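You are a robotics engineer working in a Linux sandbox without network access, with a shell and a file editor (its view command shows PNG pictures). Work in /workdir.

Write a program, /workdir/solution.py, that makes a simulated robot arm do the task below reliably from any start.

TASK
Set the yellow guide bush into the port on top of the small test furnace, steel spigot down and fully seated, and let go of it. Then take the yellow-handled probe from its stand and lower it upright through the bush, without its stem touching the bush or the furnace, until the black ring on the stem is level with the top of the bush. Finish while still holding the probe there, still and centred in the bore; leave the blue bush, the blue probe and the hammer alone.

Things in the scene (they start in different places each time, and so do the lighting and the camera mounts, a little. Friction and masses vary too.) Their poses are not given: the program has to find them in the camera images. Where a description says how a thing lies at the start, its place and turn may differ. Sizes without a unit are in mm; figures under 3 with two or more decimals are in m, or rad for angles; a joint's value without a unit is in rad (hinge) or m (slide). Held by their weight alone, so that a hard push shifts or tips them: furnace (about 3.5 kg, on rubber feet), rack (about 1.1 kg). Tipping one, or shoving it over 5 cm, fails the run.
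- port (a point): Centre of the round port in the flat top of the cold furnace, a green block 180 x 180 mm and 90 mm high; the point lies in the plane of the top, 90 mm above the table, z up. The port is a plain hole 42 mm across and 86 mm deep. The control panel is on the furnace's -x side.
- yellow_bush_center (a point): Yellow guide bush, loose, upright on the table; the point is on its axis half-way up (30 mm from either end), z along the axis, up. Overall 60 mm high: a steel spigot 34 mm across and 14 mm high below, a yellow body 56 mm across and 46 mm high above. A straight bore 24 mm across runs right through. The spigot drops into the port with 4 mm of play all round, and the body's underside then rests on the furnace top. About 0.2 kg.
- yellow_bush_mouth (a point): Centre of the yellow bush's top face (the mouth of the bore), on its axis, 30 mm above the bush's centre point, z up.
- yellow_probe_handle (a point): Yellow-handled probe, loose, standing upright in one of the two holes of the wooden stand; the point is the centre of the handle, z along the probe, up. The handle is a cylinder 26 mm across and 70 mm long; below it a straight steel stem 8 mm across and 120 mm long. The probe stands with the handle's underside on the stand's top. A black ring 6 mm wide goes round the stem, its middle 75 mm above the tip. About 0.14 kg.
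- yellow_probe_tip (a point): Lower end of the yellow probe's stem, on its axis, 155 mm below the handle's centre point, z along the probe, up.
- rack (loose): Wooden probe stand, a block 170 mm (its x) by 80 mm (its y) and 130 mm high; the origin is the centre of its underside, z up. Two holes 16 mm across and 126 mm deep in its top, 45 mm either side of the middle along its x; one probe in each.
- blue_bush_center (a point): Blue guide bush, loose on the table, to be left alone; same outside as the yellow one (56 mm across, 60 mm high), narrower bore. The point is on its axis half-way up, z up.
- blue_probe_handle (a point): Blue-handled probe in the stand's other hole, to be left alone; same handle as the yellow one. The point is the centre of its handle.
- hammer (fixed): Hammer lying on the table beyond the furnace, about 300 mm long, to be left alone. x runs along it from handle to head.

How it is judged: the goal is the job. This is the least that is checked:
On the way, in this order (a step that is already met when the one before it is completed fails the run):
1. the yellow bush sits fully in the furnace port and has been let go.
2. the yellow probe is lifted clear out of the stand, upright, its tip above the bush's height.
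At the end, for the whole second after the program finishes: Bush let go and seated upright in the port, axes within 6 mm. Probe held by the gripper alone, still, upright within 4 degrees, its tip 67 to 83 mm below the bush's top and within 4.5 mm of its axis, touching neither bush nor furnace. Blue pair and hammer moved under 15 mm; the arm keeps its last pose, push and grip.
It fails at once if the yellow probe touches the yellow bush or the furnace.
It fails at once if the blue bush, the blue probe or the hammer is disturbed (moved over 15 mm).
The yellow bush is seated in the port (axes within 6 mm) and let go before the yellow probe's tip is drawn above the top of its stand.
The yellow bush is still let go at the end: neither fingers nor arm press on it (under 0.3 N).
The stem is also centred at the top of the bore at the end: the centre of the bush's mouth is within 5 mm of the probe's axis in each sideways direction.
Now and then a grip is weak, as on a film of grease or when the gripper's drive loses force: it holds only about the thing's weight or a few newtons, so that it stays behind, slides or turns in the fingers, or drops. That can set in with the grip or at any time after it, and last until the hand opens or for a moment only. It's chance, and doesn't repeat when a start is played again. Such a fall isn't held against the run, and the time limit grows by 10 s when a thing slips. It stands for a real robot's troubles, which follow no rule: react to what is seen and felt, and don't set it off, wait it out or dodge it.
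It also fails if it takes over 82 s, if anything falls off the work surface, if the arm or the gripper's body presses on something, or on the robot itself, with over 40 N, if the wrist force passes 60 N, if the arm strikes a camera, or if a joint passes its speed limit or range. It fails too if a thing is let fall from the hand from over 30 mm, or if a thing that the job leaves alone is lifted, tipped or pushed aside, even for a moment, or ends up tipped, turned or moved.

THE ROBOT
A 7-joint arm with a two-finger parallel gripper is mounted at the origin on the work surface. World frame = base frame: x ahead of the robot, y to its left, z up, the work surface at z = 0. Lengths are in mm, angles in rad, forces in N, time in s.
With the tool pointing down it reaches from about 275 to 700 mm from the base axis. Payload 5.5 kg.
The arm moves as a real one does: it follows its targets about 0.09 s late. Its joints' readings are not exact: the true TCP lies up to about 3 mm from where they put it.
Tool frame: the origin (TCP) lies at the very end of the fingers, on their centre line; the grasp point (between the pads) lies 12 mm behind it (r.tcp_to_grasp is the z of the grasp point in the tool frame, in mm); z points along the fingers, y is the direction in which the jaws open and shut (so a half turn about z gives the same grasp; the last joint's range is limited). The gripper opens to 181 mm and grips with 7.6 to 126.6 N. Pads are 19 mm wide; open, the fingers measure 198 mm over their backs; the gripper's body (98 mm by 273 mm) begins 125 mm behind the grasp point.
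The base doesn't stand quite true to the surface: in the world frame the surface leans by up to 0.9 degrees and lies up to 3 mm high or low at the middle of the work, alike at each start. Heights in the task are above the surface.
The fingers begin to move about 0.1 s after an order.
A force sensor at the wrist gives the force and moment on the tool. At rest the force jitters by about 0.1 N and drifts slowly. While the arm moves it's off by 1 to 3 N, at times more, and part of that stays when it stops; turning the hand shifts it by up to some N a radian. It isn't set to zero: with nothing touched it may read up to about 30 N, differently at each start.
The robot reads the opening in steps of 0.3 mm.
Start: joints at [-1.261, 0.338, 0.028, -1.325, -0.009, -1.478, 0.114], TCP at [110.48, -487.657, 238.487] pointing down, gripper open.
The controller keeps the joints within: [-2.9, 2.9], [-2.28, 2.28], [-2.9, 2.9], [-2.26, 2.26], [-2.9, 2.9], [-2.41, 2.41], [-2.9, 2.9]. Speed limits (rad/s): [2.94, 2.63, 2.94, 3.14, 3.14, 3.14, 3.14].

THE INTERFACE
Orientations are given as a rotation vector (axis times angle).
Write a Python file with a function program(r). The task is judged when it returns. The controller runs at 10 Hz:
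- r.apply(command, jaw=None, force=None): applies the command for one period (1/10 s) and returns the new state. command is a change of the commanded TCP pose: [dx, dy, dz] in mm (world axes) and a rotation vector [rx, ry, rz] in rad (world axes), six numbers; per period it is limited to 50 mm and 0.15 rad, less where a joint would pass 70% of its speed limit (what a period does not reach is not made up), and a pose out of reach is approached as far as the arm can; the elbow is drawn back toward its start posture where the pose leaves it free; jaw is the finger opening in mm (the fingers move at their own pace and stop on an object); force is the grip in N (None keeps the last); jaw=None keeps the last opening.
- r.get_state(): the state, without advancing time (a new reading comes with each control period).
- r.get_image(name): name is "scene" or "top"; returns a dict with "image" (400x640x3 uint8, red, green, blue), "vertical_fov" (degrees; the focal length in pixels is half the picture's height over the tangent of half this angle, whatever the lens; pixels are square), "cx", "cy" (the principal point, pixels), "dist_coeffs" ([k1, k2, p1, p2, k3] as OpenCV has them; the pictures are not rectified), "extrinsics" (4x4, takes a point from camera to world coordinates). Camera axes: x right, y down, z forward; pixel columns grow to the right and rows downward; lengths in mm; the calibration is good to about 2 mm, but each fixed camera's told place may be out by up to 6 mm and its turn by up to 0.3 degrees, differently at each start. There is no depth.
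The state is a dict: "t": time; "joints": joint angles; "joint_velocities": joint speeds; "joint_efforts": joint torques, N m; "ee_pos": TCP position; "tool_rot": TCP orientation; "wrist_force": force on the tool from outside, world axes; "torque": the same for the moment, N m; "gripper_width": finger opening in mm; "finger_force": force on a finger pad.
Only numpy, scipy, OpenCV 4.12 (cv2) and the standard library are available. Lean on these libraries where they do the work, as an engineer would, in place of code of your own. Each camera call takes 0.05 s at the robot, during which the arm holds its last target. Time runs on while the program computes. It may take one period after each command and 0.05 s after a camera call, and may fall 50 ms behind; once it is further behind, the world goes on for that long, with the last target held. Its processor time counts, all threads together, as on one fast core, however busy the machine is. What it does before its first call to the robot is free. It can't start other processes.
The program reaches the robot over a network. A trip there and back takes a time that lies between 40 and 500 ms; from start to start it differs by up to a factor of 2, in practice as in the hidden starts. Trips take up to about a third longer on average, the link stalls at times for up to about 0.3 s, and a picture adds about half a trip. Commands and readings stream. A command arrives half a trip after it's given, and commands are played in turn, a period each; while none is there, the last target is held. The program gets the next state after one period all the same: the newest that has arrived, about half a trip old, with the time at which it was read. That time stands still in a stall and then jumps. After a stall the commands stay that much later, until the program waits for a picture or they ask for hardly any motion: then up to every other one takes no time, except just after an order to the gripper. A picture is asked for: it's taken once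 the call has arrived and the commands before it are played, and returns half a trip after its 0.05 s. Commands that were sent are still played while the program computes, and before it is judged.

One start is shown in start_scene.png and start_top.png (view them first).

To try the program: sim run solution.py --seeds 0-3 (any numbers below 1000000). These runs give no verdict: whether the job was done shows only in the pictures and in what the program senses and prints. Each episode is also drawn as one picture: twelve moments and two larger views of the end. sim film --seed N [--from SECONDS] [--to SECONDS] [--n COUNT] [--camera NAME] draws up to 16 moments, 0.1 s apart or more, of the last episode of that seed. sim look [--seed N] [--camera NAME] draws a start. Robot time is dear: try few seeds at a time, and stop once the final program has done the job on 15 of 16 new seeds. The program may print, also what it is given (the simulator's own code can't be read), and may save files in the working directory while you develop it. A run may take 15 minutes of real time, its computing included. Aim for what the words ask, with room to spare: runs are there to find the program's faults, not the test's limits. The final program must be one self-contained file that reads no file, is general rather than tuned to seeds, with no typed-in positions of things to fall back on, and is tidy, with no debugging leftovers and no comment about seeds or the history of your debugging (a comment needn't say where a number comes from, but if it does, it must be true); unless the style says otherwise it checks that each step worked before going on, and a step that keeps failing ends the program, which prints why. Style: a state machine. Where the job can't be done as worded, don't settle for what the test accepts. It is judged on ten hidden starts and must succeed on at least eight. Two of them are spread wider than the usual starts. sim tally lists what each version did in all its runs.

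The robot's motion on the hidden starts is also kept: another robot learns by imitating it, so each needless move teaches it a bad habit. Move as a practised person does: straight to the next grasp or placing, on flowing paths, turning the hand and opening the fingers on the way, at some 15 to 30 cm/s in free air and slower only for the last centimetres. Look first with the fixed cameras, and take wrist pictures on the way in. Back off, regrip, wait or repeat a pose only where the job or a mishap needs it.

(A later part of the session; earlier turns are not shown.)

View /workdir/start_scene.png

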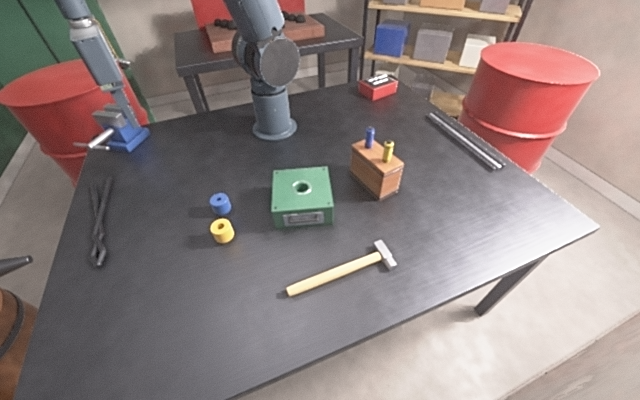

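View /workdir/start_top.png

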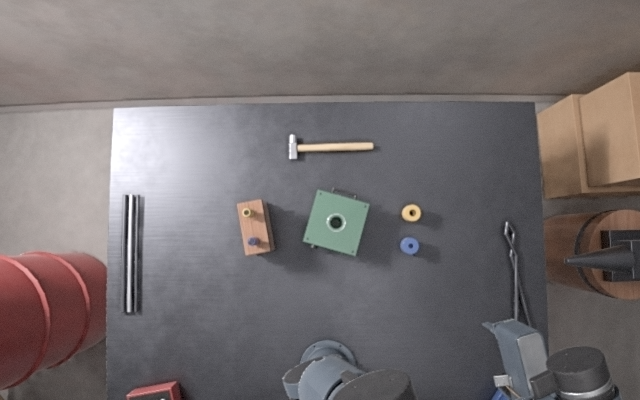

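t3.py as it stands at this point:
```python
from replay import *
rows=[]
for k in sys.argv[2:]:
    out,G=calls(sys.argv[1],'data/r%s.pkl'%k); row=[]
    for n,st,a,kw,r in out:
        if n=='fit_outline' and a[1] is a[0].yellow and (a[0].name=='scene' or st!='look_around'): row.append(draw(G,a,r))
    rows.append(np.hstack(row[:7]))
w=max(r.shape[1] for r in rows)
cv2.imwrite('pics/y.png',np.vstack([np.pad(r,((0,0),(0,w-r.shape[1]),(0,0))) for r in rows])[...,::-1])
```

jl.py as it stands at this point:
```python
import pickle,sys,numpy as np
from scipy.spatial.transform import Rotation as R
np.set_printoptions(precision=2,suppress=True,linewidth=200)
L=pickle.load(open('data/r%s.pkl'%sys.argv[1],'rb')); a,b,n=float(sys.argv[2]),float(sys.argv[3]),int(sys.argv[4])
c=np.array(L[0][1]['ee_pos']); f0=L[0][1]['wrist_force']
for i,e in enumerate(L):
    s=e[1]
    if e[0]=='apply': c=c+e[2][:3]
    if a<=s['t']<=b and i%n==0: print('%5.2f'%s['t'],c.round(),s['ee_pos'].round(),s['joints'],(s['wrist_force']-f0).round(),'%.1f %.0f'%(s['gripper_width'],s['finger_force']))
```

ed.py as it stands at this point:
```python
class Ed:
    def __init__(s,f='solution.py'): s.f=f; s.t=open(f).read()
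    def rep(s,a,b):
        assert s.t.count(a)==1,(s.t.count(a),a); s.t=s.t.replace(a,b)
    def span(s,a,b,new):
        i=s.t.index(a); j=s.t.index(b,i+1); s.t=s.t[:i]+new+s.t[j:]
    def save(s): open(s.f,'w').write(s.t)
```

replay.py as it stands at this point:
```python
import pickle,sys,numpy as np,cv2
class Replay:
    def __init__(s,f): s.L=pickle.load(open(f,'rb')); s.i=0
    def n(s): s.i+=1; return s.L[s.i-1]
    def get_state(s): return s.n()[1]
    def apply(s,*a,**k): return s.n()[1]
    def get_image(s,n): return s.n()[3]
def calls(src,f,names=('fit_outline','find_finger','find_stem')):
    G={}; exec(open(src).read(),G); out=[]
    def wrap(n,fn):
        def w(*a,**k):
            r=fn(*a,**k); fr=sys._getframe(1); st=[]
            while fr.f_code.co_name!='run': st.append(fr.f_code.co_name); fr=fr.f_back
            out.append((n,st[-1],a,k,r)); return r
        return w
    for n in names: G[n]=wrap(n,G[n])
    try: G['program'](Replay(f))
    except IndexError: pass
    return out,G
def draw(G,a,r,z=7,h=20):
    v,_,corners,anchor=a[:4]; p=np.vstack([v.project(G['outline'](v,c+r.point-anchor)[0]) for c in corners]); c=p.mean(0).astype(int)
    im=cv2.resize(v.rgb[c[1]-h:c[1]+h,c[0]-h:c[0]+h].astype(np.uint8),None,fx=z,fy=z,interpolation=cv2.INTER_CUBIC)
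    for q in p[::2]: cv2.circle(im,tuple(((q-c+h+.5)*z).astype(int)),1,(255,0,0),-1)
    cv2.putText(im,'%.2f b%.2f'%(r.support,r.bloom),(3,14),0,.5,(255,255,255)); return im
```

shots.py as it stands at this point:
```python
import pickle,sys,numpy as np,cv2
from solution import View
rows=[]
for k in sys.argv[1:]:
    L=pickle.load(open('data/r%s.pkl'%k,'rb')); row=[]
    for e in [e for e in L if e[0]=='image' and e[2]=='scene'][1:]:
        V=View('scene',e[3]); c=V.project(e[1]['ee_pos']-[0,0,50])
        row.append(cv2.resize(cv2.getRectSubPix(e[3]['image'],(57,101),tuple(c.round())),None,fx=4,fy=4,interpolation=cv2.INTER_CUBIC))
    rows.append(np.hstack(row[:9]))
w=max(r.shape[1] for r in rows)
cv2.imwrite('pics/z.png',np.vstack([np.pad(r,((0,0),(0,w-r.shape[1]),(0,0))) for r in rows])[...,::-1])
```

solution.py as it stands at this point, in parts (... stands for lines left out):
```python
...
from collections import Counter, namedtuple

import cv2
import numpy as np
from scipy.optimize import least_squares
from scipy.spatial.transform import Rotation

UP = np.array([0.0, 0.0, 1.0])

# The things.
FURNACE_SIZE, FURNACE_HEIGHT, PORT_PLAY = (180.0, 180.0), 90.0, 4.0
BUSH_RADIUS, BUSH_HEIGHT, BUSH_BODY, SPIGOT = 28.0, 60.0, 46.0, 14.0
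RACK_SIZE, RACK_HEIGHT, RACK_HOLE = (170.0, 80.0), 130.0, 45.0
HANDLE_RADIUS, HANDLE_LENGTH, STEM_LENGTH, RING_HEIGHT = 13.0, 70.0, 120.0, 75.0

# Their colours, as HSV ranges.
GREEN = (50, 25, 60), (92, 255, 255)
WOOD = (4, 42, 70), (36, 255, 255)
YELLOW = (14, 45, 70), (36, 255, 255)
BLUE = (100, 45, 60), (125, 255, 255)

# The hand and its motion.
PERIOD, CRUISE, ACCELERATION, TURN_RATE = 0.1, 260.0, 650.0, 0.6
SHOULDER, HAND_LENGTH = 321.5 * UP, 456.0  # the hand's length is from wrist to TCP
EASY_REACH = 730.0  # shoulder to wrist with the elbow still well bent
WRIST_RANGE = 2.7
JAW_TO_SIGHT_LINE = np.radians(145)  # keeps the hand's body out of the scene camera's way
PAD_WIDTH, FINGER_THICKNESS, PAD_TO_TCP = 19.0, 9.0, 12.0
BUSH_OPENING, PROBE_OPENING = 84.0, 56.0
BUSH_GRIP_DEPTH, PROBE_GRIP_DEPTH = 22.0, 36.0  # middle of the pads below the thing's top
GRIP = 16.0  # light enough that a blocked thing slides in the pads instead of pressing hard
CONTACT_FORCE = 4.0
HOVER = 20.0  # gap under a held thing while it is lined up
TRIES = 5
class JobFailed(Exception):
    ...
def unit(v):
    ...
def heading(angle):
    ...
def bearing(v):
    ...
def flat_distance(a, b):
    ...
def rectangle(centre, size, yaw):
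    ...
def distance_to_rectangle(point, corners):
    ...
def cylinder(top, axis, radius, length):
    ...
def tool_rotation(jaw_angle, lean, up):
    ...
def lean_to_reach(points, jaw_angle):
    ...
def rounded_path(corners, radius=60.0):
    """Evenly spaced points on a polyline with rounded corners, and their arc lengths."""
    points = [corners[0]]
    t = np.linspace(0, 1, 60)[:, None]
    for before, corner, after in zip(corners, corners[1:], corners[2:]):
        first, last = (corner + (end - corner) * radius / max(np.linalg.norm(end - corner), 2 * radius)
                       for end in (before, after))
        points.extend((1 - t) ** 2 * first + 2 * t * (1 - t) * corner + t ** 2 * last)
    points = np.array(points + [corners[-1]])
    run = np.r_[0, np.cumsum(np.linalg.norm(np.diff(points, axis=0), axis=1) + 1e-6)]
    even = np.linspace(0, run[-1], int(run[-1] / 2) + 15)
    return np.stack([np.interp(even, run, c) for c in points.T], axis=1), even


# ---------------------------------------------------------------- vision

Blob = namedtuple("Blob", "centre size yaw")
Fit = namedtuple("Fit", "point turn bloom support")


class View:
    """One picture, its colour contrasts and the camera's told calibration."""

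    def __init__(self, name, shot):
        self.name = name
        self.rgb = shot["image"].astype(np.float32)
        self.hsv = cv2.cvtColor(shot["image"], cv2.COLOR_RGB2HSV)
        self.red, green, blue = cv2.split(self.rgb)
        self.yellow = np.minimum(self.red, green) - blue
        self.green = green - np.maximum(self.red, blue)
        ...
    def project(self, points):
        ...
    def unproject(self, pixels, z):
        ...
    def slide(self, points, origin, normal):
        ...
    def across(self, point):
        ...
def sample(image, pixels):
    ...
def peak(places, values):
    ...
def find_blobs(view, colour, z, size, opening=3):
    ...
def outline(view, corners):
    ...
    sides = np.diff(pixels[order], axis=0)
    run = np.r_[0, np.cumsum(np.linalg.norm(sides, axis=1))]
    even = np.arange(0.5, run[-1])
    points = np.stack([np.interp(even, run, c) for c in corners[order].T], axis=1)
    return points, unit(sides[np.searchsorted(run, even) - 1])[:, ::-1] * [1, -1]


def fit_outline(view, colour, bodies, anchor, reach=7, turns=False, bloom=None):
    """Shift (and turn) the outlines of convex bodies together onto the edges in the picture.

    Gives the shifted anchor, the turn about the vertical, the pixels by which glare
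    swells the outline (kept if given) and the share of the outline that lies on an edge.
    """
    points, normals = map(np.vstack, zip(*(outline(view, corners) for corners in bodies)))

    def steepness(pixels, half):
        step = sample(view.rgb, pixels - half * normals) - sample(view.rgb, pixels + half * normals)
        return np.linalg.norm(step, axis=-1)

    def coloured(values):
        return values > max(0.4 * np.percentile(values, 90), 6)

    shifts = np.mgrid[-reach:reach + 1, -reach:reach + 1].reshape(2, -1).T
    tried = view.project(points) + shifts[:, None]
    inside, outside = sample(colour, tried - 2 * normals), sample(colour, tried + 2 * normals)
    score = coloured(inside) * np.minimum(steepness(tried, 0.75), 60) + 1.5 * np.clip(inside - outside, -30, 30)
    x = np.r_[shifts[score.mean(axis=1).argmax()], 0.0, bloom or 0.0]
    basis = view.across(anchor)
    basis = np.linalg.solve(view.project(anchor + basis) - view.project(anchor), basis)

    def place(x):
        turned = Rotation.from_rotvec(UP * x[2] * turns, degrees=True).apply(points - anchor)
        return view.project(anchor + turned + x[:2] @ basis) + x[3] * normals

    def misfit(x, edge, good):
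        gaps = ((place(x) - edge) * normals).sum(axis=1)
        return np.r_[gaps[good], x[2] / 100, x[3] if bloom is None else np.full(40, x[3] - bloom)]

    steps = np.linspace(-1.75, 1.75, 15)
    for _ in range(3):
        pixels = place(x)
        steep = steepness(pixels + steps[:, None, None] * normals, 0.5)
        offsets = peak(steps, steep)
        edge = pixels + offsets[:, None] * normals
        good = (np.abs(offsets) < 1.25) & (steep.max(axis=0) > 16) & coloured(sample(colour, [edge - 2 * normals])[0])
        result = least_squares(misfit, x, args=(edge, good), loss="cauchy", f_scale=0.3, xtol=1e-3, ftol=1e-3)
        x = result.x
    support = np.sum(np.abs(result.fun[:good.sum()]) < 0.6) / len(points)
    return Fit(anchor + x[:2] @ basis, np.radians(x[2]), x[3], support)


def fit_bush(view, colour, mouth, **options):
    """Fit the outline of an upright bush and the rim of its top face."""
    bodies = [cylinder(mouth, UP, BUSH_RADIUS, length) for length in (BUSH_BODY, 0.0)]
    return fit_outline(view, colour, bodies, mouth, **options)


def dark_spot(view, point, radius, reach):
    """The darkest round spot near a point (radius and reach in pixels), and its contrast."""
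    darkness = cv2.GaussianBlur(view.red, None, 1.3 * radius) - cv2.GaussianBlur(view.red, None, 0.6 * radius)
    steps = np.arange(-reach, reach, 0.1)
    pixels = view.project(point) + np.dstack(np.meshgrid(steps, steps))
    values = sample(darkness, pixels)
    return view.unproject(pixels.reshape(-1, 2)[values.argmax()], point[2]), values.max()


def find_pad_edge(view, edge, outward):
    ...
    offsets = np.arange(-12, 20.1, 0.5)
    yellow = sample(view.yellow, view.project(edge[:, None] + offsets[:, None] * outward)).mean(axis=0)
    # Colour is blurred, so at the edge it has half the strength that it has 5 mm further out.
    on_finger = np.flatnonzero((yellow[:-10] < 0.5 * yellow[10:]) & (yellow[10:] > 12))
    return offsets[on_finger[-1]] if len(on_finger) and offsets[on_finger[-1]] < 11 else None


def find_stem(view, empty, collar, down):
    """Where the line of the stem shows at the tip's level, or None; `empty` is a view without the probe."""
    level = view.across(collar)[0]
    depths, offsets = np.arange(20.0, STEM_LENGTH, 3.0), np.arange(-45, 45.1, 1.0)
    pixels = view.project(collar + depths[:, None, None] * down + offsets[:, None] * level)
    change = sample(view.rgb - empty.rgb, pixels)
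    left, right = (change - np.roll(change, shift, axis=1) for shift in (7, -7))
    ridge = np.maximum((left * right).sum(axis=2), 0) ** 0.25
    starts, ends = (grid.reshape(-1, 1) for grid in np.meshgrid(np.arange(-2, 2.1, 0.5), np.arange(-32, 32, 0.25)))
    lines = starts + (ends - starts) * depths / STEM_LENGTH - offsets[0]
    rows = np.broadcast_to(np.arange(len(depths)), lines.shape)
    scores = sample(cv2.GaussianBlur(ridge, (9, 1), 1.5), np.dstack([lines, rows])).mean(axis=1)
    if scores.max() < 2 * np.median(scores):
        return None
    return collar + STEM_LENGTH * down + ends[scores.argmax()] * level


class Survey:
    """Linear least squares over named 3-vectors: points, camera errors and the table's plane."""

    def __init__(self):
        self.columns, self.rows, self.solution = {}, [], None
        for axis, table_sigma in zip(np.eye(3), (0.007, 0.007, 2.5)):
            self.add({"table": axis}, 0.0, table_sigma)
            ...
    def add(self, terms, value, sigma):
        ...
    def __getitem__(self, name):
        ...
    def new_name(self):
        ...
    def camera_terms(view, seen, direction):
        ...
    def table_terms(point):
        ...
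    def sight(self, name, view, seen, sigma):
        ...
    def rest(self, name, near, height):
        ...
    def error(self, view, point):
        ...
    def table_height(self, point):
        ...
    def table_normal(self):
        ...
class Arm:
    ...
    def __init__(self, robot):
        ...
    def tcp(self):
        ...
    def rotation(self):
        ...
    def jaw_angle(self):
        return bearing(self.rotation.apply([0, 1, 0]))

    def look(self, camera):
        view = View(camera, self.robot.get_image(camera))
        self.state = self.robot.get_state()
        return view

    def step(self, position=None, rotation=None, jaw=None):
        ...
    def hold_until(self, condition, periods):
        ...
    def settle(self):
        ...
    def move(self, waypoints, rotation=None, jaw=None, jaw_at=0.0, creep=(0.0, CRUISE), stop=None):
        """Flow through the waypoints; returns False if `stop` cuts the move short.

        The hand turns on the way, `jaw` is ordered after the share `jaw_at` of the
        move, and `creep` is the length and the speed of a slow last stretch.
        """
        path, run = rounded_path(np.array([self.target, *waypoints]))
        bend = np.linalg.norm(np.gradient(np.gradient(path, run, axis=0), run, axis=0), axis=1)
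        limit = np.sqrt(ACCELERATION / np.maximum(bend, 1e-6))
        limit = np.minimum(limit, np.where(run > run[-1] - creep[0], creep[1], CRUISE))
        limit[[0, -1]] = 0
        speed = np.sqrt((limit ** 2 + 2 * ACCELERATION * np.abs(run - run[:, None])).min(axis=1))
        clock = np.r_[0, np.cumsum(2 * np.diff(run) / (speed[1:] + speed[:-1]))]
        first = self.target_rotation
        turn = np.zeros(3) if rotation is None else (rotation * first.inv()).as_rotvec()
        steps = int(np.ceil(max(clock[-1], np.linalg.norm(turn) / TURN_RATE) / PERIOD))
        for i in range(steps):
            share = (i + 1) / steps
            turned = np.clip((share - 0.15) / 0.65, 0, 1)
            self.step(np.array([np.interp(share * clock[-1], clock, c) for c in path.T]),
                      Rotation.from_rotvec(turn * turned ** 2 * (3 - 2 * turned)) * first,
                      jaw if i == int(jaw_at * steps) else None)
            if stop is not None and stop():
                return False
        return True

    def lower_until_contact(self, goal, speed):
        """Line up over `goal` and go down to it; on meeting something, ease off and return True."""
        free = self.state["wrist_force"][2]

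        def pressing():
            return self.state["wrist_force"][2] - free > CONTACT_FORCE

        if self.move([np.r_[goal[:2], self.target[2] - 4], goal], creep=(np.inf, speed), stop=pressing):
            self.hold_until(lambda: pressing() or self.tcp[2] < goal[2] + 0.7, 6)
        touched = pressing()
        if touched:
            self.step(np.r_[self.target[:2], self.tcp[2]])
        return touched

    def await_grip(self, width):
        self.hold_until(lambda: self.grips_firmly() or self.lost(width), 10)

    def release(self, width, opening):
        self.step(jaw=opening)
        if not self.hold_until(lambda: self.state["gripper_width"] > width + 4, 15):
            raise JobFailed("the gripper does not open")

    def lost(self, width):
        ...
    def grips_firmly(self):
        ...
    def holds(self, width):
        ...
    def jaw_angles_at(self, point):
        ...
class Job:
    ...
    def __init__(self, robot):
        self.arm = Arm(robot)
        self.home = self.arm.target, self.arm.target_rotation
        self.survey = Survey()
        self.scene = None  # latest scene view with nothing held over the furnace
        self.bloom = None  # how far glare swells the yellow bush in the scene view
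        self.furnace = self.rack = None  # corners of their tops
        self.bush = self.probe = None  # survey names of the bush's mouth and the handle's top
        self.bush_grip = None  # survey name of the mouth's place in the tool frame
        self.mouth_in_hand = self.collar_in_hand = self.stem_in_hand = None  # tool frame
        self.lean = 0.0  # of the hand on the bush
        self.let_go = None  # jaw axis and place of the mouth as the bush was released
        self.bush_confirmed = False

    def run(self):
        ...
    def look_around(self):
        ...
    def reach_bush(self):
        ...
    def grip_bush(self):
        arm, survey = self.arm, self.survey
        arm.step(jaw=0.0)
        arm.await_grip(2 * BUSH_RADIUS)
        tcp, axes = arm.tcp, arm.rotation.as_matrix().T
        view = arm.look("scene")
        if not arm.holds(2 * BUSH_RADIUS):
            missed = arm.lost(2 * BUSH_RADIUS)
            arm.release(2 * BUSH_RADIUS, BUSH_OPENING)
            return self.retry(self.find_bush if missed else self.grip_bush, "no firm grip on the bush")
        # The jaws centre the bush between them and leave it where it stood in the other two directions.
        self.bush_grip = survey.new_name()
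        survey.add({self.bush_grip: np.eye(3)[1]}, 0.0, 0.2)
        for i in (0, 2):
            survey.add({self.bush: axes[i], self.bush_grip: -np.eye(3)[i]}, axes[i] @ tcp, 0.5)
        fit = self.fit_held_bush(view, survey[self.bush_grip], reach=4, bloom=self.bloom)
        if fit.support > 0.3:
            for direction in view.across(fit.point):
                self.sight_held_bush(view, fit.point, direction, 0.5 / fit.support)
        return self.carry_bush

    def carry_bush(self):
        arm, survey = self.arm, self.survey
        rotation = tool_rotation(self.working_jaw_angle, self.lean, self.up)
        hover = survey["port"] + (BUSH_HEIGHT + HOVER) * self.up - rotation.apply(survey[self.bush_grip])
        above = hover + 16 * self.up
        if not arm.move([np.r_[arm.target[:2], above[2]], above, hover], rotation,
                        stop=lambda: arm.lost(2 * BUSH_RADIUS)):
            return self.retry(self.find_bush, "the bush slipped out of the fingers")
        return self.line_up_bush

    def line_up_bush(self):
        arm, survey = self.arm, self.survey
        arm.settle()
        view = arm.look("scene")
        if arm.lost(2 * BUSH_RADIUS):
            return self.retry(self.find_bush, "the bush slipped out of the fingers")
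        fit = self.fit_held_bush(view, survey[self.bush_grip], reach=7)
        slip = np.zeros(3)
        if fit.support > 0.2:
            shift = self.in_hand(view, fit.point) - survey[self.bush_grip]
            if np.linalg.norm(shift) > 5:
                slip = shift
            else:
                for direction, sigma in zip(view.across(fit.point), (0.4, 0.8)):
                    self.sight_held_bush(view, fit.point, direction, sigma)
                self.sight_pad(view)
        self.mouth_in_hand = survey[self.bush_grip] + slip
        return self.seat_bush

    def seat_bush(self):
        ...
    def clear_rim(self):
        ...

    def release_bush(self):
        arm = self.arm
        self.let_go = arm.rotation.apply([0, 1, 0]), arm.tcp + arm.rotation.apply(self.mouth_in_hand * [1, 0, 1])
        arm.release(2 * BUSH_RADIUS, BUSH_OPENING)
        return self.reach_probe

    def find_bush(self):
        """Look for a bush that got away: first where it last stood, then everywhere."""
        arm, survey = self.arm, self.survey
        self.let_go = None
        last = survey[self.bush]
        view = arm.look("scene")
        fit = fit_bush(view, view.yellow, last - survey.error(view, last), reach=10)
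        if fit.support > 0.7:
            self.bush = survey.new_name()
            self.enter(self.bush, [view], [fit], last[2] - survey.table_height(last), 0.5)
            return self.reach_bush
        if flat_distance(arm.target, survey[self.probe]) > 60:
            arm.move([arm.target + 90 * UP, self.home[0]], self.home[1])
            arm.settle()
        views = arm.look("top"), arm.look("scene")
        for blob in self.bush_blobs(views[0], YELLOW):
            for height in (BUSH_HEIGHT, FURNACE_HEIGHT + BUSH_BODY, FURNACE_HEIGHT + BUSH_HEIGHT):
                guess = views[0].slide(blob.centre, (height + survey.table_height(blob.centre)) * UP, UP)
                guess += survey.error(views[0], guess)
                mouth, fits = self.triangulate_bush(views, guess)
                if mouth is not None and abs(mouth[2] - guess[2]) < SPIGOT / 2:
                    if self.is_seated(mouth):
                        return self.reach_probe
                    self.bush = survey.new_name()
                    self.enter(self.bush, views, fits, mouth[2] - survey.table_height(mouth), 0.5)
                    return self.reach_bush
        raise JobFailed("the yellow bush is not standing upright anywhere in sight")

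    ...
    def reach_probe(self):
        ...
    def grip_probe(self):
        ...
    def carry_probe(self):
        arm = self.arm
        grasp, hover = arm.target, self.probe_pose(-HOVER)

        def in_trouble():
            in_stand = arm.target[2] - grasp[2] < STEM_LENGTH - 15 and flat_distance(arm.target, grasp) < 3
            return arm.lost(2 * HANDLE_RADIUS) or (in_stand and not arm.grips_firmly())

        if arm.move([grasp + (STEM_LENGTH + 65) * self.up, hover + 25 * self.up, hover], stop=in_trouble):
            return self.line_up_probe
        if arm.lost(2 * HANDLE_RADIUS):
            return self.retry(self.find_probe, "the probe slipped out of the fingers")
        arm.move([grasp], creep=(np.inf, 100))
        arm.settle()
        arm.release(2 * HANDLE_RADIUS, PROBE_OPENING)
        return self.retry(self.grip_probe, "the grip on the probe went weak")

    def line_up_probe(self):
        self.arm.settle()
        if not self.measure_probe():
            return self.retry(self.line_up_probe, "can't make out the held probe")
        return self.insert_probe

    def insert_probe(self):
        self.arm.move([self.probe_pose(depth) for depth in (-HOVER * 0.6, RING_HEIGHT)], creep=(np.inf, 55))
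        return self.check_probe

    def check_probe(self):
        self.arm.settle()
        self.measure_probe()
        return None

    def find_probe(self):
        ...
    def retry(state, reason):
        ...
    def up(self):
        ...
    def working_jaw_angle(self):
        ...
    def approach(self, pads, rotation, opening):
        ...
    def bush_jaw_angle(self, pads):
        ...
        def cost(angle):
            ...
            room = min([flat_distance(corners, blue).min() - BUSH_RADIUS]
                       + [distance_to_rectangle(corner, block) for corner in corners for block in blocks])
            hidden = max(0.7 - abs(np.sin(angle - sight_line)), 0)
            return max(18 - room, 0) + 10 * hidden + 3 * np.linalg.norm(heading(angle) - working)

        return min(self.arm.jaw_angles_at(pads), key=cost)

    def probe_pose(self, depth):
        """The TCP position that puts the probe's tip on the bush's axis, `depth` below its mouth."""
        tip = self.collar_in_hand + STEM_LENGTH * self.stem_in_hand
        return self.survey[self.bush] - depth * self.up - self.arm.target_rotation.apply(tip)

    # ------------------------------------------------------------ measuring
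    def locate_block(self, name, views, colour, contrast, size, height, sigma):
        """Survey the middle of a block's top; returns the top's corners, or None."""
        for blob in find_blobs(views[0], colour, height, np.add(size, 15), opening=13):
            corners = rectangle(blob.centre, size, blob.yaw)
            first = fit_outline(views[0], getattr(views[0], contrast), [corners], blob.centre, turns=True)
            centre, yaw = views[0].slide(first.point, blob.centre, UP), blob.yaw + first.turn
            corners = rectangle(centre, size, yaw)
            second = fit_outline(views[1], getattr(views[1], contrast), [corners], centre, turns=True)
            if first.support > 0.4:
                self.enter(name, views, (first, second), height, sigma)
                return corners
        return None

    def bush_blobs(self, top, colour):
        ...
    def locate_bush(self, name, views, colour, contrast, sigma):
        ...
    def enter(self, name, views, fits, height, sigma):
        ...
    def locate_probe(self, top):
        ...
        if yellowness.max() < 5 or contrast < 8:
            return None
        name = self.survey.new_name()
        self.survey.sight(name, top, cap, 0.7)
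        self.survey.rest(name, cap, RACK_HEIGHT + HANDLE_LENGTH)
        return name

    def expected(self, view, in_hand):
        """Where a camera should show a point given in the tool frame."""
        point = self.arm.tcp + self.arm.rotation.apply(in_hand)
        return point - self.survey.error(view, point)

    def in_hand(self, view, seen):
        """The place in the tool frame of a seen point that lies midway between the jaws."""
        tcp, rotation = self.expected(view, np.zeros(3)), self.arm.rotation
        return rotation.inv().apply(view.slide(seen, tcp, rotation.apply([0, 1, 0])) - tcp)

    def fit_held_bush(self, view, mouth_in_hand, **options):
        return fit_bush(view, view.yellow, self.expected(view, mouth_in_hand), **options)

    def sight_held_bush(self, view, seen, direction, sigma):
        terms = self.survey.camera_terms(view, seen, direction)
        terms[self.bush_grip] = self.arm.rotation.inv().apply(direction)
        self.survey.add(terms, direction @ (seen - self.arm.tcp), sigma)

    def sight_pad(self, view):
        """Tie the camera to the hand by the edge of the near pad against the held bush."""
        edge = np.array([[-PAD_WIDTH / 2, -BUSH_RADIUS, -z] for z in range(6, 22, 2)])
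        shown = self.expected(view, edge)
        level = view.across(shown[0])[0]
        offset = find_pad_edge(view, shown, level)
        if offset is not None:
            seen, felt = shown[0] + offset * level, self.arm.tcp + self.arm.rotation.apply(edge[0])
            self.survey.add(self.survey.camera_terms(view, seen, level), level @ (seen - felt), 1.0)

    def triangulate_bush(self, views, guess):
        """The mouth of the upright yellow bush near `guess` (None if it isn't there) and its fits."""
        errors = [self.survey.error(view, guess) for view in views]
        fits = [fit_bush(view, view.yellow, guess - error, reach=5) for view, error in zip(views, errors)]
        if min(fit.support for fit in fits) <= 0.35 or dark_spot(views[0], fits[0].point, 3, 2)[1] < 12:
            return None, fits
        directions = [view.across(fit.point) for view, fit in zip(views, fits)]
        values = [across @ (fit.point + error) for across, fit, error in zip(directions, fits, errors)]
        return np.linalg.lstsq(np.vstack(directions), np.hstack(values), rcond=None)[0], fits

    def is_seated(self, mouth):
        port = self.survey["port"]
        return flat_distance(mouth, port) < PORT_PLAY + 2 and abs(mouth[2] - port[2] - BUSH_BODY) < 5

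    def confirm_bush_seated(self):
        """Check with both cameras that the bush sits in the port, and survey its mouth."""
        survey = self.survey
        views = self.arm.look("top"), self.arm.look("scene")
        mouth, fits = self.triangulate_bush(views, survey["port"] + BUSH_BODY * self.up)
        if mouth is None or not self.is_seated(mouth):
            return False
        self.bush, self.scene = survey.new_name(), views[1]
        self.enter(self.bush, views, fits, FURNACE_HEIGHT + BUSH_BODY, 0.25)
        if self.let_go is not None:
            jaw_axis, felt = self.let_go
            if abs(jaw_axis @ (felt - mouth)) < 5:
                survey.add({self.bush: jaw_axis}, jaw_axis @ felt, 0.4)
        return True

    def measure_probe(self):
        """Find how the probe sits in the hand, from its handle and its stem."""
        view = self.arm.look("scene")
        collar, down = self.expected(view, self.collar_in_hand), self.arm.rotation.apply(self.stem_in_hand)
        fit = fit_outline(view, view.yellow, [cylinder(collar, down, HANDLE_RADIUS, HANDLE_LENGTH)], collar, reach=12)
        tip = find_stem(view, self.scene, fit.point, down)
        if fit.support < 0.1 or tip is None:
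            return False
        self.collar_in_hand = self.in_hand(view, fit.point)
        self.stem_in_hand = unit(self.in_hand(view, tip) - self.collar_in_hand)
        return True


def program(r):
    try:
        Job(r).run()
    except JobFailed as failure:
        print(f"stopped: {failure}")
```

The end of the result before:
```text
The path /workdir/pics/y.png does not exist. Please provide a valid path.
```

```bash
cd /workdir; sed -i "s/'find_finger',//" replay.py; python3 t3.py v2.py 471044 447649 456580 483740 >/dev/null
```

View /workdir/pics/y.png

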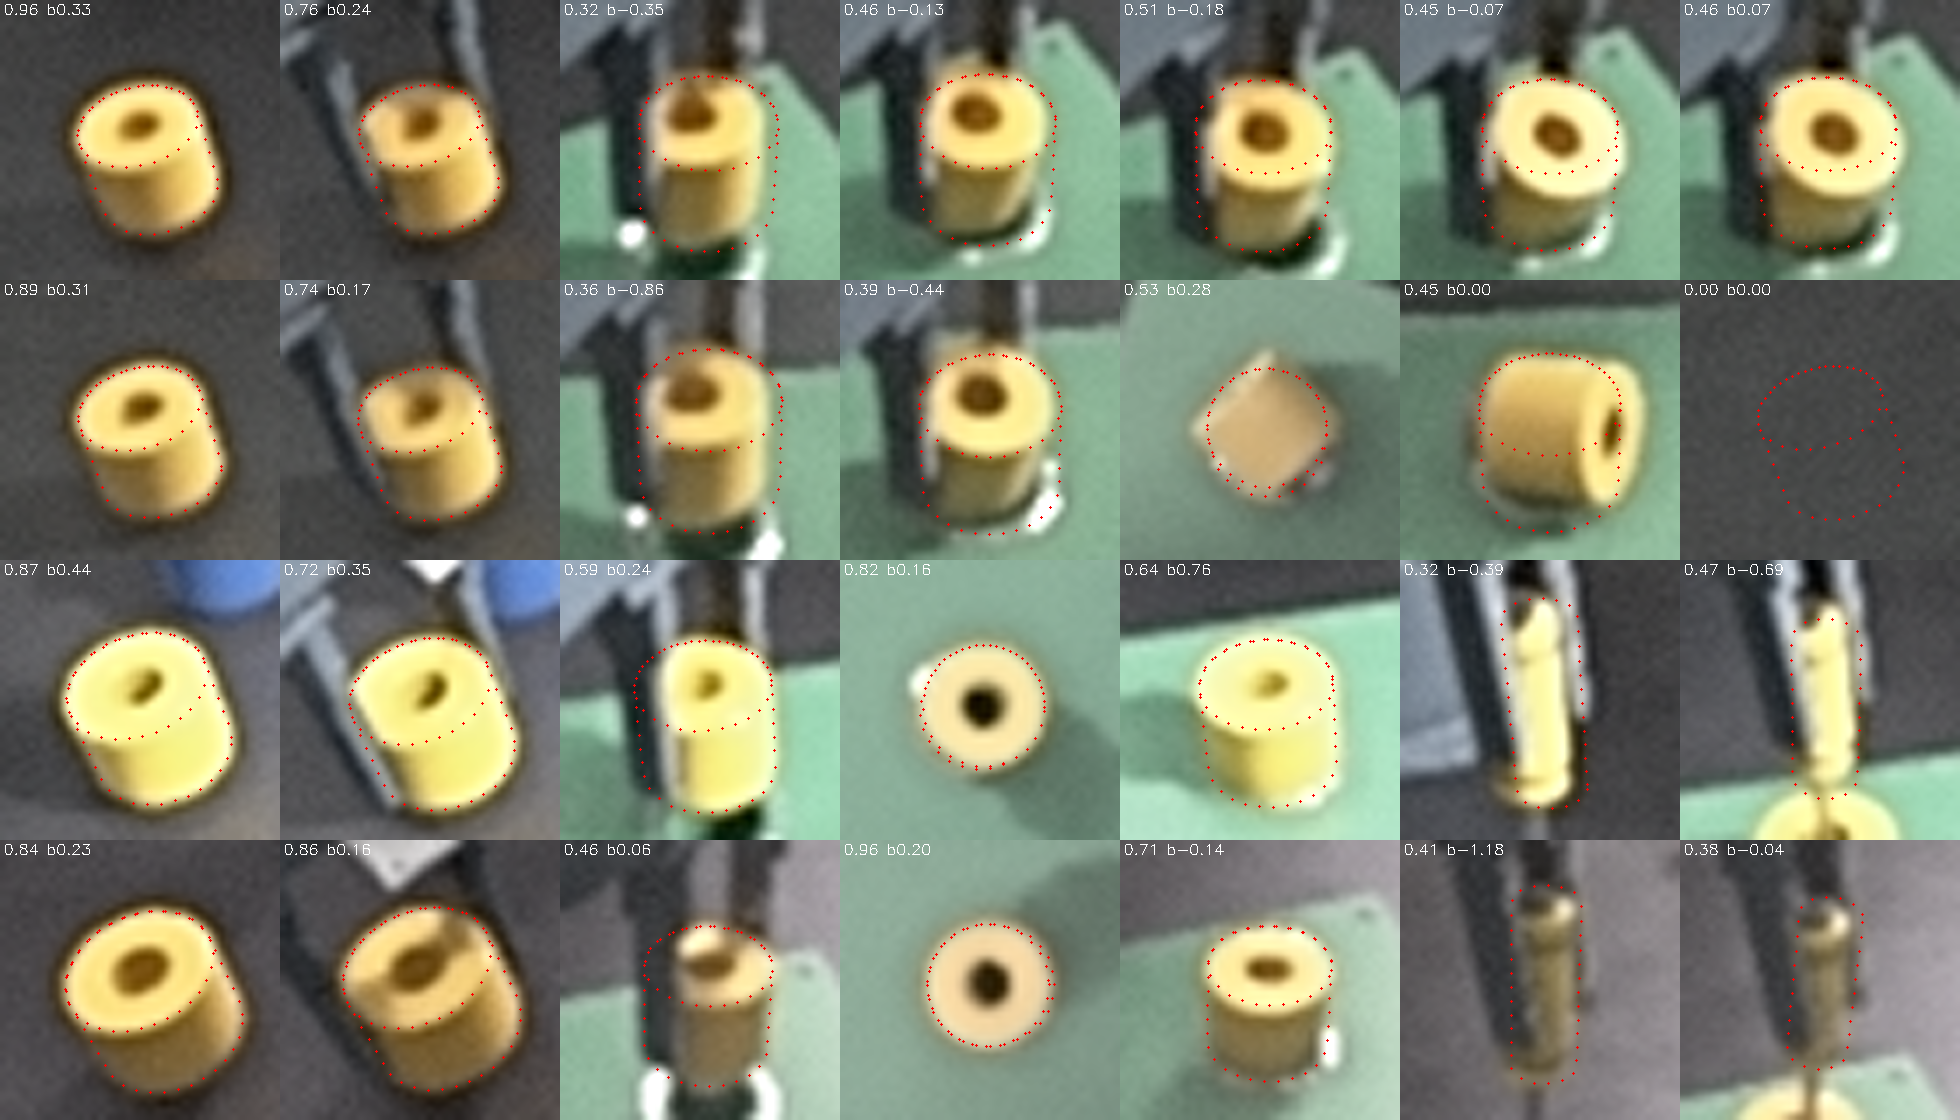

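```bash
cd /workdir; python3 jl.py 483740 9 16 6
python3 - <<'E'
from ed import Ed
e=Ed()
e.rep("PERIOD, CRUISE, ACCELERATION, TURN_RATE = 0.1, 260.0, 650.0, 0.6","PERIOD, CRUISE, ACCELERATION, TURN_RATE = 0.1, 260.0, 650.0, 0.8")
e.rep("np.radians(145)","np.radians(-35)")
e.rep("WRIST_RANGE = 2.7\n","WRIST_RANGE = 2.6\nSENSOR_TO_TCP = 280.0\n")
e.rep('''    """One picture, its colour contrasts and the camera's told calibration."""

    def __init__(self, name, shot):
        self.name = name''','''    """One picture, its colour contrasts, the camera's told calibration and the hand's pose at the time."""

    def __init__(self, name, shot, tcp, rotation):
        self.name, self.tcp, self.rotation = name, tcp, rotation''')
e.rep('''        view = View(camera, self.robot.get_image(camera))
        self.state = self.robot.get_state()
        return view
''','''        """Take a picture; it falls about midway between the readings before and after the call."""
        tcp, rotation = self.tcp, self.rotation
        shot = self.robot.get_image(camera)
        self.state = self.robot.get_state()
        return View(camera, shot, (tcp + self.tcp) / 2, Rotation.concatenate([rotation, self.rotation]).mean())
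''')
e.span("def fit_outline","    def steepness",'''def fit_outline(view, colour, bodies, anchor, reach=7, pivot=NO_TURN, bloom=None, hidden_by=None):
    """Shift the outlines of convex bodies, and turn them about `pivot`, onto the edges in the picture.

    Gives the shifted anchor, the turn, the pixels by which glare swells the outline (kept if
    given) and the share of the outline, less what the body `hidden_by` covers, that is on an edge.
    """
    points, normals = map(np.vstack, zip(*(outline(view, corners) for corners in bodies)))
    if hidden_by is not None:
        cover = cv2.convexHull(view.project(hidden_by).astype(np.float32))
        shown = [cv2.pointPolygonTest(cover, pixel, True) < -1 for pixel in view.project(points).tolist()]
        points, normals = points[shown], normals[shown]

''')
e.rep("UP * x[2] * turns","pivot * x[2]")
e.rep("UP = np.array([0.0, 0.0, 1.0])\n","UP = np.array([0.0, 0.0, 1.0])\nJAW_AXIS = np.array([0.0, 1.0, 0.0])  # tool frame\nNO_TURN = np.zeros(3)\n")
e.t=e.t.replace("turns=True","pivot=UP").replace("apply([0, 1, 0])","apply(JAW_AXIS)").replace("np.eye(3)[1]","JAW_AXIS")
e.span("def fit_bush","def dark_spot",'''def fit_bush(view, colour, mouth, axis=UP, **options):
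    """Fit the outline of a bush and the rim of its top face."""
    bodies = [cylinder(mouth, axis, BUSH_RADIUS, length) for length in (BUSH_BODY, 0.0)]
    return fit_outline(view, colour, bodies, mouth, **options)


''')
e.span("def find_stem","class Survey",'''def find_handle_ends(view, empty, collar, down):
    """How far the top and the bottom of the yellow handle show below their expected places, or None.

    `collar` is the middle of the handle's underside and `empty` a view without the probe.
    """
    ray = unit(collar - view.eye)
    bulge = HANDLE_RADIUS * abs(ray @ down) / np.linalg.norm(np.cross(ray, down))
    depths = np.arange(-HANDLE_LENGTH - 45, 70, 0.5)
    strip = collar + depths[:, None, None] * down + np.arange(-2, 9, 2)[:, None] * view.across(collar)[0]
    yellow = sample(view.yellow - np.maximum(empty.yellow, 0), view.project(strip)).mean(axis=1)
    strength = np.percentile(yellow, 75)
    if strength < 10:
        return None
    excess = np.cumsum(yellow - strength / 2)
    bottom = np.argmax(excess - np.minimum.accumulate(excess))
    top = np.argmin(excess[:bottom + 1])
    return np.array([depths[top] + HANDLE_LENGTH + bulge, depths[bottom] - bulge])


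def find_stem(view, empty, collar, down):
    """The two ends of the stem, moved sideways onto the thin line that `empty` lacks, or None."""
    level = view.across(collar)[0]
    depths, offsets = np.arange(20.0, STEM_LENGTH, 3.0), np.arange(-70.0, 71.0)
    change = sample(view.rgb - empty.rgb, view.project(collar + depths[:, None, None] * down + offsets[:, None] * level))
    left, right = (change - np.roll(change, shift, axis=1) for shift in (7, -7))
    ridge = cv2.GaussianBlur(np.maximum((left * right).sum(axis=2), 0) ** 0.25, (9, 1), 1.5)
    starts, ends = (grid.reshape(-1, 1) for grid in np.meshgrid(np.arange(-16, 16, 0.4), np.arange(-58, 58, 0.4)))
    lines = starts + (ends - starts) * depths / STEM_LENGTH - offsets[0]
    scores = sample(ridge, np.dstack([lines, np.broadcast_to(np.arange(len(depths)), lines.shape)])).mean(axis=1)
    best = scores.argmax()
    if scores[best] < 1.8 * np.median(scores):
        return None
    return np.array([collar + starts[best] * level, collar + STEM_LENGTH * down + ends[best] * level])


''')
e.span("        for i in range(steps):","                      jaw if i",'''        shares = np.arange(1, steps + 1) / steps
        turned = np.cumsum(np.interp(shares, [0.03, 0.2, 0.7, 0.88], [0, 1, 1, 0]) + 1e-9)
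        for i, share in enumerate(shares):
            self.step(np.array([np.interp(share * clock[-1], clock, c) for c in path.T]),
                      Rotation.from_rotvec(turn * turned[i] / turned[-1]) * first,
''')
e.span("    def lower_until_contact","    def await_grip",'''    def lower_until_contact(self, goal, speed):
        """Line up over `goal` and go down to it; on meeting something, ease off and return the force and moment."""
        def load():
            return np.array([self.state["wrist_force"], 1000 * np.asarray(self.state["torque"])])

        def pressing():
            return (load() - free)[0, 2] > CONTACT_FORCE

        free = load()
        if self.move([np.r_[goal[:2], self.target[2] - 4], goal], creep=(np.inf, speed), stop=pressing):
            self.hold_until(lambda: pressing() or self.tcp[2] < goal[2] + 1, 6)
        if not pressing():
            return None
        contact = load() - free
        self.step(np.r_[self.target[:2], self.tcp[2]])
        return contact

''')
e.rep("        self.mouth_in_hand = self.collar_in_hand = self.stem_in_hand = None  # tool frame\n",
"""        self.mouth_in_hand = self.bore_in_hand = None  # the bush's mouth and upward axis, tool frame
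        self.collar_in_hand = self.stem_in_hand = None  # the stem's upper end and direction, tool frame
        self.nudge = np.zeros(3)  # correction of the aim after meeting the port's rim
""")
e.span("        tcp, axes = arm.tcp, arm.rotation.as_matrix().T","        if not arm.holds",'''        view = arm.look("scene")
''')
e.span("        for i in (0, 2):","    def find_bush",'''        for axis in np.eye(3)[::2]:
            direction = view.rotation.apply(axis)
            survey.add({self.bush: direction, self.bush_grip: -axis}, direction @ view.tcp, 0.5)
        self.mouth_in_hand, self.bore_in_hand = survey[self.bush_grip], arm.target_rotation.inv().apply(self.up)
        fit = self.fit_held_bush(view, reach=3, bloom=self.bloom)
        if fit.support > 0.45:
            self.sight_held_bush(view, fit)
        return self.carry_bush

    def carry_bush(self):
        arm = self.arm
        rotation = tool_rotation(self.working_jaw_angle, self.lean, self.up)
        hover = self.bush_pose(SPIGOT + HOVER, rotation)
        above = hover + 16 * self.up
        if not arm.move([np.r_[arm.target[:2], above[2]], above, hover], rotation,
                        stop=lambda: arm.lost(2 * BUSH_RADIUS)):
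            return self.retry(self.find_bush, "the bush slipped out of the fingers")
        return self.line_up_bush

    def line_up_bush(self):
        arm = self.arm
        arm.settle()
        view = arm.look("scene")
        if arm.lost(2 * BUSH_RADIUS):
            return self.retry(self.find_bush, "the bush slipped out of the fingers")
        self.measure_bush(view)
        rotation = self.righted(self.bore_in_hand)
        if (rotation * arm.target_rotation.inv()).magnitude() > BUSH_TILT:
            arm.move([self.bush_pose(SPIGOT + HOVER, rotation)], rotation)
            return self.retry(self.line_up_bush, "the bush turned in the fingers")
        return self.seat_bush

    def seat_bush(self):
        arm = self.arm
        seated = self.bush_pose(0.0, arm.target_rotation)
        contact = arm.lower_until_contact(seated - 2 * self.up, 30.0)
        if arm.lost(2 * BUSH_RADIUS):
            return self.retry(self.find_bush, "the bush slipped out of the fingers")
        if contact is None or arm.target[2] - seated[2] < 5:
            return self.release_bush
        # The moment tells where the spigot caught: aim away from there in the direction the camera can't judge.
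        force, moment = contact
        spigot = arm.rotation.apply(self.mouth_in_hand - BUSH_HEIGHT * self.bore_in_hand + [0, 0, SENSOR_TO_TCP])
        caught = unit(np.cross(UP, moment - np.cross(spigot, force)))
        sight_line = heading(bearing(self.scene.eye - seated))
        self.nudge -= 0.8 * PORT_PLAY * (caught @ sight_line) * sight_line
        self.bush_grip = None
        arm.move([arm.target + HOVER * self.up])
        return self.retry(self.line_up_bush, "the spigot met the rim of the port")

    def release_bush(self):
        arm = self.arm
        self.let_go = arm.rotation.apply(JAW_AXIS), arm.tcp + arm.rotation.apply(self.mouth_in_hand)
        arm.release(2 * BUSH_RADIUS, BUSH_OPENING)
        return self.reach_probe

''')
e.rep("TRIES = 5","BUSH_TILT, PROBE_TILT = np.radians([4.0, 1.5])  # more than this is set right before going in\nTRIES = 5")
e.rep("  # survey name of the mouth's place in the tool frame","  # survey name of the mouth's place in the tool frame, until it slips")
e.rep("    def probe_pose",'''    def righted(self, axis_in_hand):
        """The hand's rotation that stands a held thing's upward axis square to the table."""
        rotation = self.arm.target_rotation
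        return Rotation.align_vectors([self.up], [rotation.apply(axis_in_hand)])[0] * rotation

    def bush_pose(self, height, rotation):
        """The TCP position that puts the bush `height` above its seat."""
        return self.survey["port"] + self.nudge + (BUSH_BODY + height) * self.up - rotation.apply(self.mouth_in_hand)

    def probe_pose''')
e.span("    def expected","    def triangulate_bush",'''    def expected(self, view, in_hand):
        """Where a camera should show points given in the tool frame."""
        points = view.tcp + view.rotation.apply(in_hand)
        return points - self.survey.error(view, points)

    def in_hand(self, view, seen):
        """The places in the tool frame of seen points that lie midway between the jaws."""
        tcp = self.expected(view, np.zeros(3))
        return view.rotation.inv().apply(view.slide(seen, tcp, view.rotation.apply(JAW_AXIS)) - tcp)

    def fit_held_bush(self, view, tilt=0.0, **options):
        """Fit the bush, tilted about the jaw axis through its middle, leaving out what the near finger hides."""
        near = np.sign(view.rotation.apply(JAW_AXIS) @ (view.eye - view.tcp))
        finger = [[x * (PAD_WIDTH / 2 + 4), near * (BUSH_RADIUS + y), z]
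                  for x in (-1, 1) for y in (0, 2 * FINGER_THICKNESS) for z in (0, -100)]
        bore = Rotation.from_rotvec(tilt * JAW_AXIS).apply(self.bore_in_hand)
        mouth = self.mouth_in_hand + BUSH_BODY / 2 * (bore - self.bore_in_hand)
        return fit_bush(view, view.yellow, self.expected(view, mouth), view.rotation.apply(bore),
                        hidden_by=self.expected(view, finger), **options)

    def measure_bush(self, view):
        """If the bush sits in the hand as it was gripped, refine the survey by it; if not, find how it sits now."""
        still = self.fit_held_bush(view, reach=1)
        if self.bush_grip is None or still.support < 0.75:
            fits = {tilt: self.fit_held_bush(view, tilt, pivot=view.rotation.apply(JAW_AXIS))
                    for tilt in np.linspace(-0.6, 0.6, 7)}
            tilt, fit = max(fits.items(), key=lambda item: item[1].support)
            if fit.support > max(0.45, 0 if self.bush_grip is None else still.support + 0.15):
                self.bore_in_hand = Rotation.from_rotvec((tilt + fit.turn) * JAW_AXIS).apply(self.bore_in_hand)
                self.mouth_in_hand, self.bush_grip = self.in_hand(view, fit.point), None
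        if self.bush_grip is not None and still.support > 0.45:
            self.sight_pad(view)
            self.sight_held_bush(view, still)

    def sight_held_bush(self, view, fit):
        for direction in view.across(fit.point):
            terms = self.survey.camera_terms(view, fit.point, direction)
            terms[self.bush_grip] = view.rotation.inv().apply(direction)
            self.survey.add(terms, direction @ (fit.point - view.tcp), 0.5 / fit.support)
        self.mouth_in_hand = self.survey[self.bush_grip]

    def sight_pad(self, view):
        """Tie the camera to the hand by the edge of the near pad against the held bush."""
        edge = np.array([[PAD_WIDTH / 2, BUSH_RADIUS, -z] for z in range(6, 22, 2)])
        shown = self.expected(view, edge)
        level = view.across(shown[0])[0]
        offset = find_pad_edge(view, shown, level)
        if offset is not None:
            seen, felt = shown[0] + offset * level, view.tcp + view.rotation.apply(edge[0])
            self.survey.add(self.survey.camera_terms(view, seen, level), level @ (seen - felt), 1.0)

''')
e.span("    def measure_probe","def program",'''    def measure_probe(self):
        """Find how the probe sits in the hand: lengthwise by its handle, sideways by its stem."""
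        view = self.arm.look("scene")
        ends = self.handle_ends(view)
        if ends is None:
            return False
        down = view.rotation.apply(self.stem_in_hand)
        stem = find_stem(view, self.scene, self.expected(view, self.collar_in_hand) + ends[1] * down, down)
        if stem is None:
            return False
        collar, tip = self.in_hand(view, stem)
        self.collar_in_hand, self.stem_in_hand = collar, unit(tip - collar)
        return True

    def handle_ends(self, view):
        return find_handle_ends(view, self.scene, self.expected(view, self.collar_in_hand),
                                view.rotation.apply(self.stem_in_hand))


''')
e.save()
E
cat > t4.py <<'E'
# replay an old run, evaluate the current measuring code on its pictures
from replay import *
import copy,time, solution as S
np.set_printoptions(precision=2,suppress=True,linewidth=250)
rows=[]
for f in sys.argv[2:]:
    G={}; exec(open(sys.argv[1]).read(),G); R=Replay(f); old=G['Job'](R); look=G['Arm'].look; row=[]; print(f)
    def hook(self,cam):
        t,r=self.tcp,self.rotation; v=look(self,cam); fr=sys._getframe(1)
        while fr.f_back.f_code.co_name!='run': fr=fr.f_back
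        st=fr.f_code.co_name
        j=S.Job.__new__(S.Job); j.__dict__.update(old.__dict__); j.survey=copy.deepcopy(old.survey)
        V=S.View(cam,R.L[R.i-2][3],(t+self.tcp)/2,S.Rotation.concatenate([r,self.rotation]).mean())
        if st in('line_up_bush','clear_rim'):
            if j.bush_grip: j.mouth_in_hand=j.survey[j.bush_grip]
            j.bore_in_hand=self.target_rotation.inv().apply(j.up)
            s=j.fit_held_bush(V,reach=1); t0=time.process_time()
            fits={t:j.fit_held_bush(V,t,pivot=V.rotation.apply([0,1,0])) for t in np.linspace(-.6,.6,7)}
            print(' ',st,'still %.2f b%.2f'%(s.support,s.bloom),j.in_hand(V,s.point)-j.mouth_in_hand,' '.join('%.2f@%.0f'%(q.support,np.degrees(t+q.turn)) for t,q in fits.items()),'cpu %.2f'%(time.process_time()-t0))
        if st in('line_up_probe','check_probe'):
            j.stem_in_hand=self.target_rotation.inv().apply(-j.up); j.collar_in_hand=34*j.stem_in_hand-[0,0,12]
            t0=time.process_time();e=j.handle_ends(V); c=j.expected(V,j.collar_in_hand); d=V.rotation.apply(j.stem_in_hand); s=S.find_stem(V,j.scene,c,d)
            print(' ',st,'ends',e,None if s is None else (s-[c,c+120*d])@V.across(c)[0],'cpu %.2f'%(time.process_time()-t0))
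        return v
    G['Arm'].look=hook; G['print']=lambda *a:None
    try: old.run()
    except (IndexError,G['JobFailed']): pass
E
sed -i "s/View('scene',e\[3\])/View('scene',e[3],0,0)/" shots.py
python3 t4.py v2.py data/v2/*.pkl
```

```text
 9.22 [478.  78. 102.] [478.  78. 101.] [ 0.29  0.41 -0.03 -1.63  0.02 -1.1   2.87] [-1. -3. 31.] 56.4 16
 9.82 [478.  78. 151.] [473.  77. 112.] [ 0.29  0.4  -0.04 -1.61  0.02 -1.14  2.87] [ 2. -5. -1.] 84.1 0
10.43 [496. 152. 232.] [486. 111. 225.] [ 0.43  0.36 -0.16 -1.35  0.08 -1.4   2.88] [ 2. -5.  0.] 84.1 0
11.03 [532. 298. 251.] [519. 252. 247.] [ 0.87  0.65 -0.71 -1.04  0.45 -1.45  2.89] [ 1. -4.  2.] 56.1 0
11.63 [558. 405. 233.] [556. 384. 255.] [ 0.98  1.01 -1.26 -0.74  1.03 -1.58  2.89] [ 4. -5.  2.] 56.1 0
12.22 [559. 409. 158.] [559. 409. 179.] [ 1.05  1.1  -1.28 -0.87  1.11 -1.43  2.84] [ 3. -4.  1.] 56.1 0
12.94 [559. 409. 155.] [559. 408. 156.] [ 1.06  1.12 -1.27 -0.91  1.12 -1.4   2.82] [ 3. -4.  4.] 25.5 16
13.53 [559. 408. 254.] [555. 411. 202.] [ 1.03  1.09 -1.31 -0.81  1.12 -1.5   2.86] [ 2. -4. -2.] 25.5 16
14.13 [546. 350. 338.] [555. 386. 326.] [ 0.83  1.07 -1.69 -0.53  1.47 -1.83  2.88] [ 2. -4.  0.] 25.5 16
14.73 [512. 204. 331.] [524. 251. 333.] [ 0.87  0.96 -1.63 -0.87  1.26 -1.8   2.55] [ 3. -4. -0.] 25.5 16
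15.33 [484.  81. 317.] [490. 111. 327.] [ 0.83  0.7  -1.36 -1.12  0.89 -1.62  2.35] [ 2. -6. -0.] 25.5 16
data/v2/r447649.pkl
  line_up_bush still 0.92 b0.00 [ 2.47 -0.01  4.43] 0.54@-28 0.60@-22 0.90@1 0.95@2 0.88@3 0.73@12 0.54@28 cpu 0.08
  clear_rim still 0.58 b0.79 [-3.17 -0.01  4.98] 0.35@-49 0.35@-29 0.41@-23 0.66@7 0.66@7 0.72@12 0.72@12 cpu 0.10
data/v2/r456580.pkl
  line_up_bush still 0.87 b0.32 [-0.24 -0.    2.52] 0.42@-34 0.56@-29 0.85@-0 0.89@1 0.89@2 0.74@3 0.57@13 cpu 0.09
  line_up_probe ends [10.05  2.95] [2.  0.4] cpu 0.03
  check_probe ends [10.63  7.87] [  1.2 -10.8] cpu 0.02
data/v2/r471044.pkl
  line_up_bush still 0.90 b0.10 [-0.06  0.    2.54] 0.52@-28 0.61@-26 0.86@1 0.89@2 0.88@2 0.64@22 0.55@22 cpu 0.09
  clear_rim still 0.64 b0.49 [-5.59  0.    3.51] 0.32@-61 0.48@-30 0.52@1 0.71@6 0.73@7 0.75@10 0.73@15 cpu 0.09
  clear_rim still 0.65 b0.09 [-7.45  0.   -5.41] 0.43@-32 0.47@-26 0.57@-15 0.88@14 0.92@15 0.91@14 0.87@14 cpu 0.08
  clear_rim still 0.52 b-0.86 [-12.31   0.   -13.36] 0.38@-39 0.33@-22 0.52@-3 0.54@-1 0.84@19 0.80@19 0.85@21 cpu 0.08
  clear_rim still 0.41 b0.22 [-10.29   0.   -10.62] 0.45@-47 0.45@-7 0.47@-8 0.50@12 0.77@17 0.80@18 0.87@18 cpu 0.09
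  clear_rim still 0.36 b0.02 [-4.38  0.   -7.44] 0.47@-24 0.58@-19 0.60@-16 0.93@11 0.92@11 0.96@10 0.88@11 cpu 0.09
data/v2/r483740.pkl
  line_up_bush still 0.77 b0.14 [2.1  0.01 2.26] 0.33@-23 0.53@-21 0.77@4 0.80@3 0.82@4 0.59@19 0.58@7 cpu 0.09
  line_up_probe ends [ 3.79 -0.79] [-2.4 -2.4] cpu 0.02
  check_probe ends [4.73 3.27] [-8.8 23.2] cpu 0.02
```

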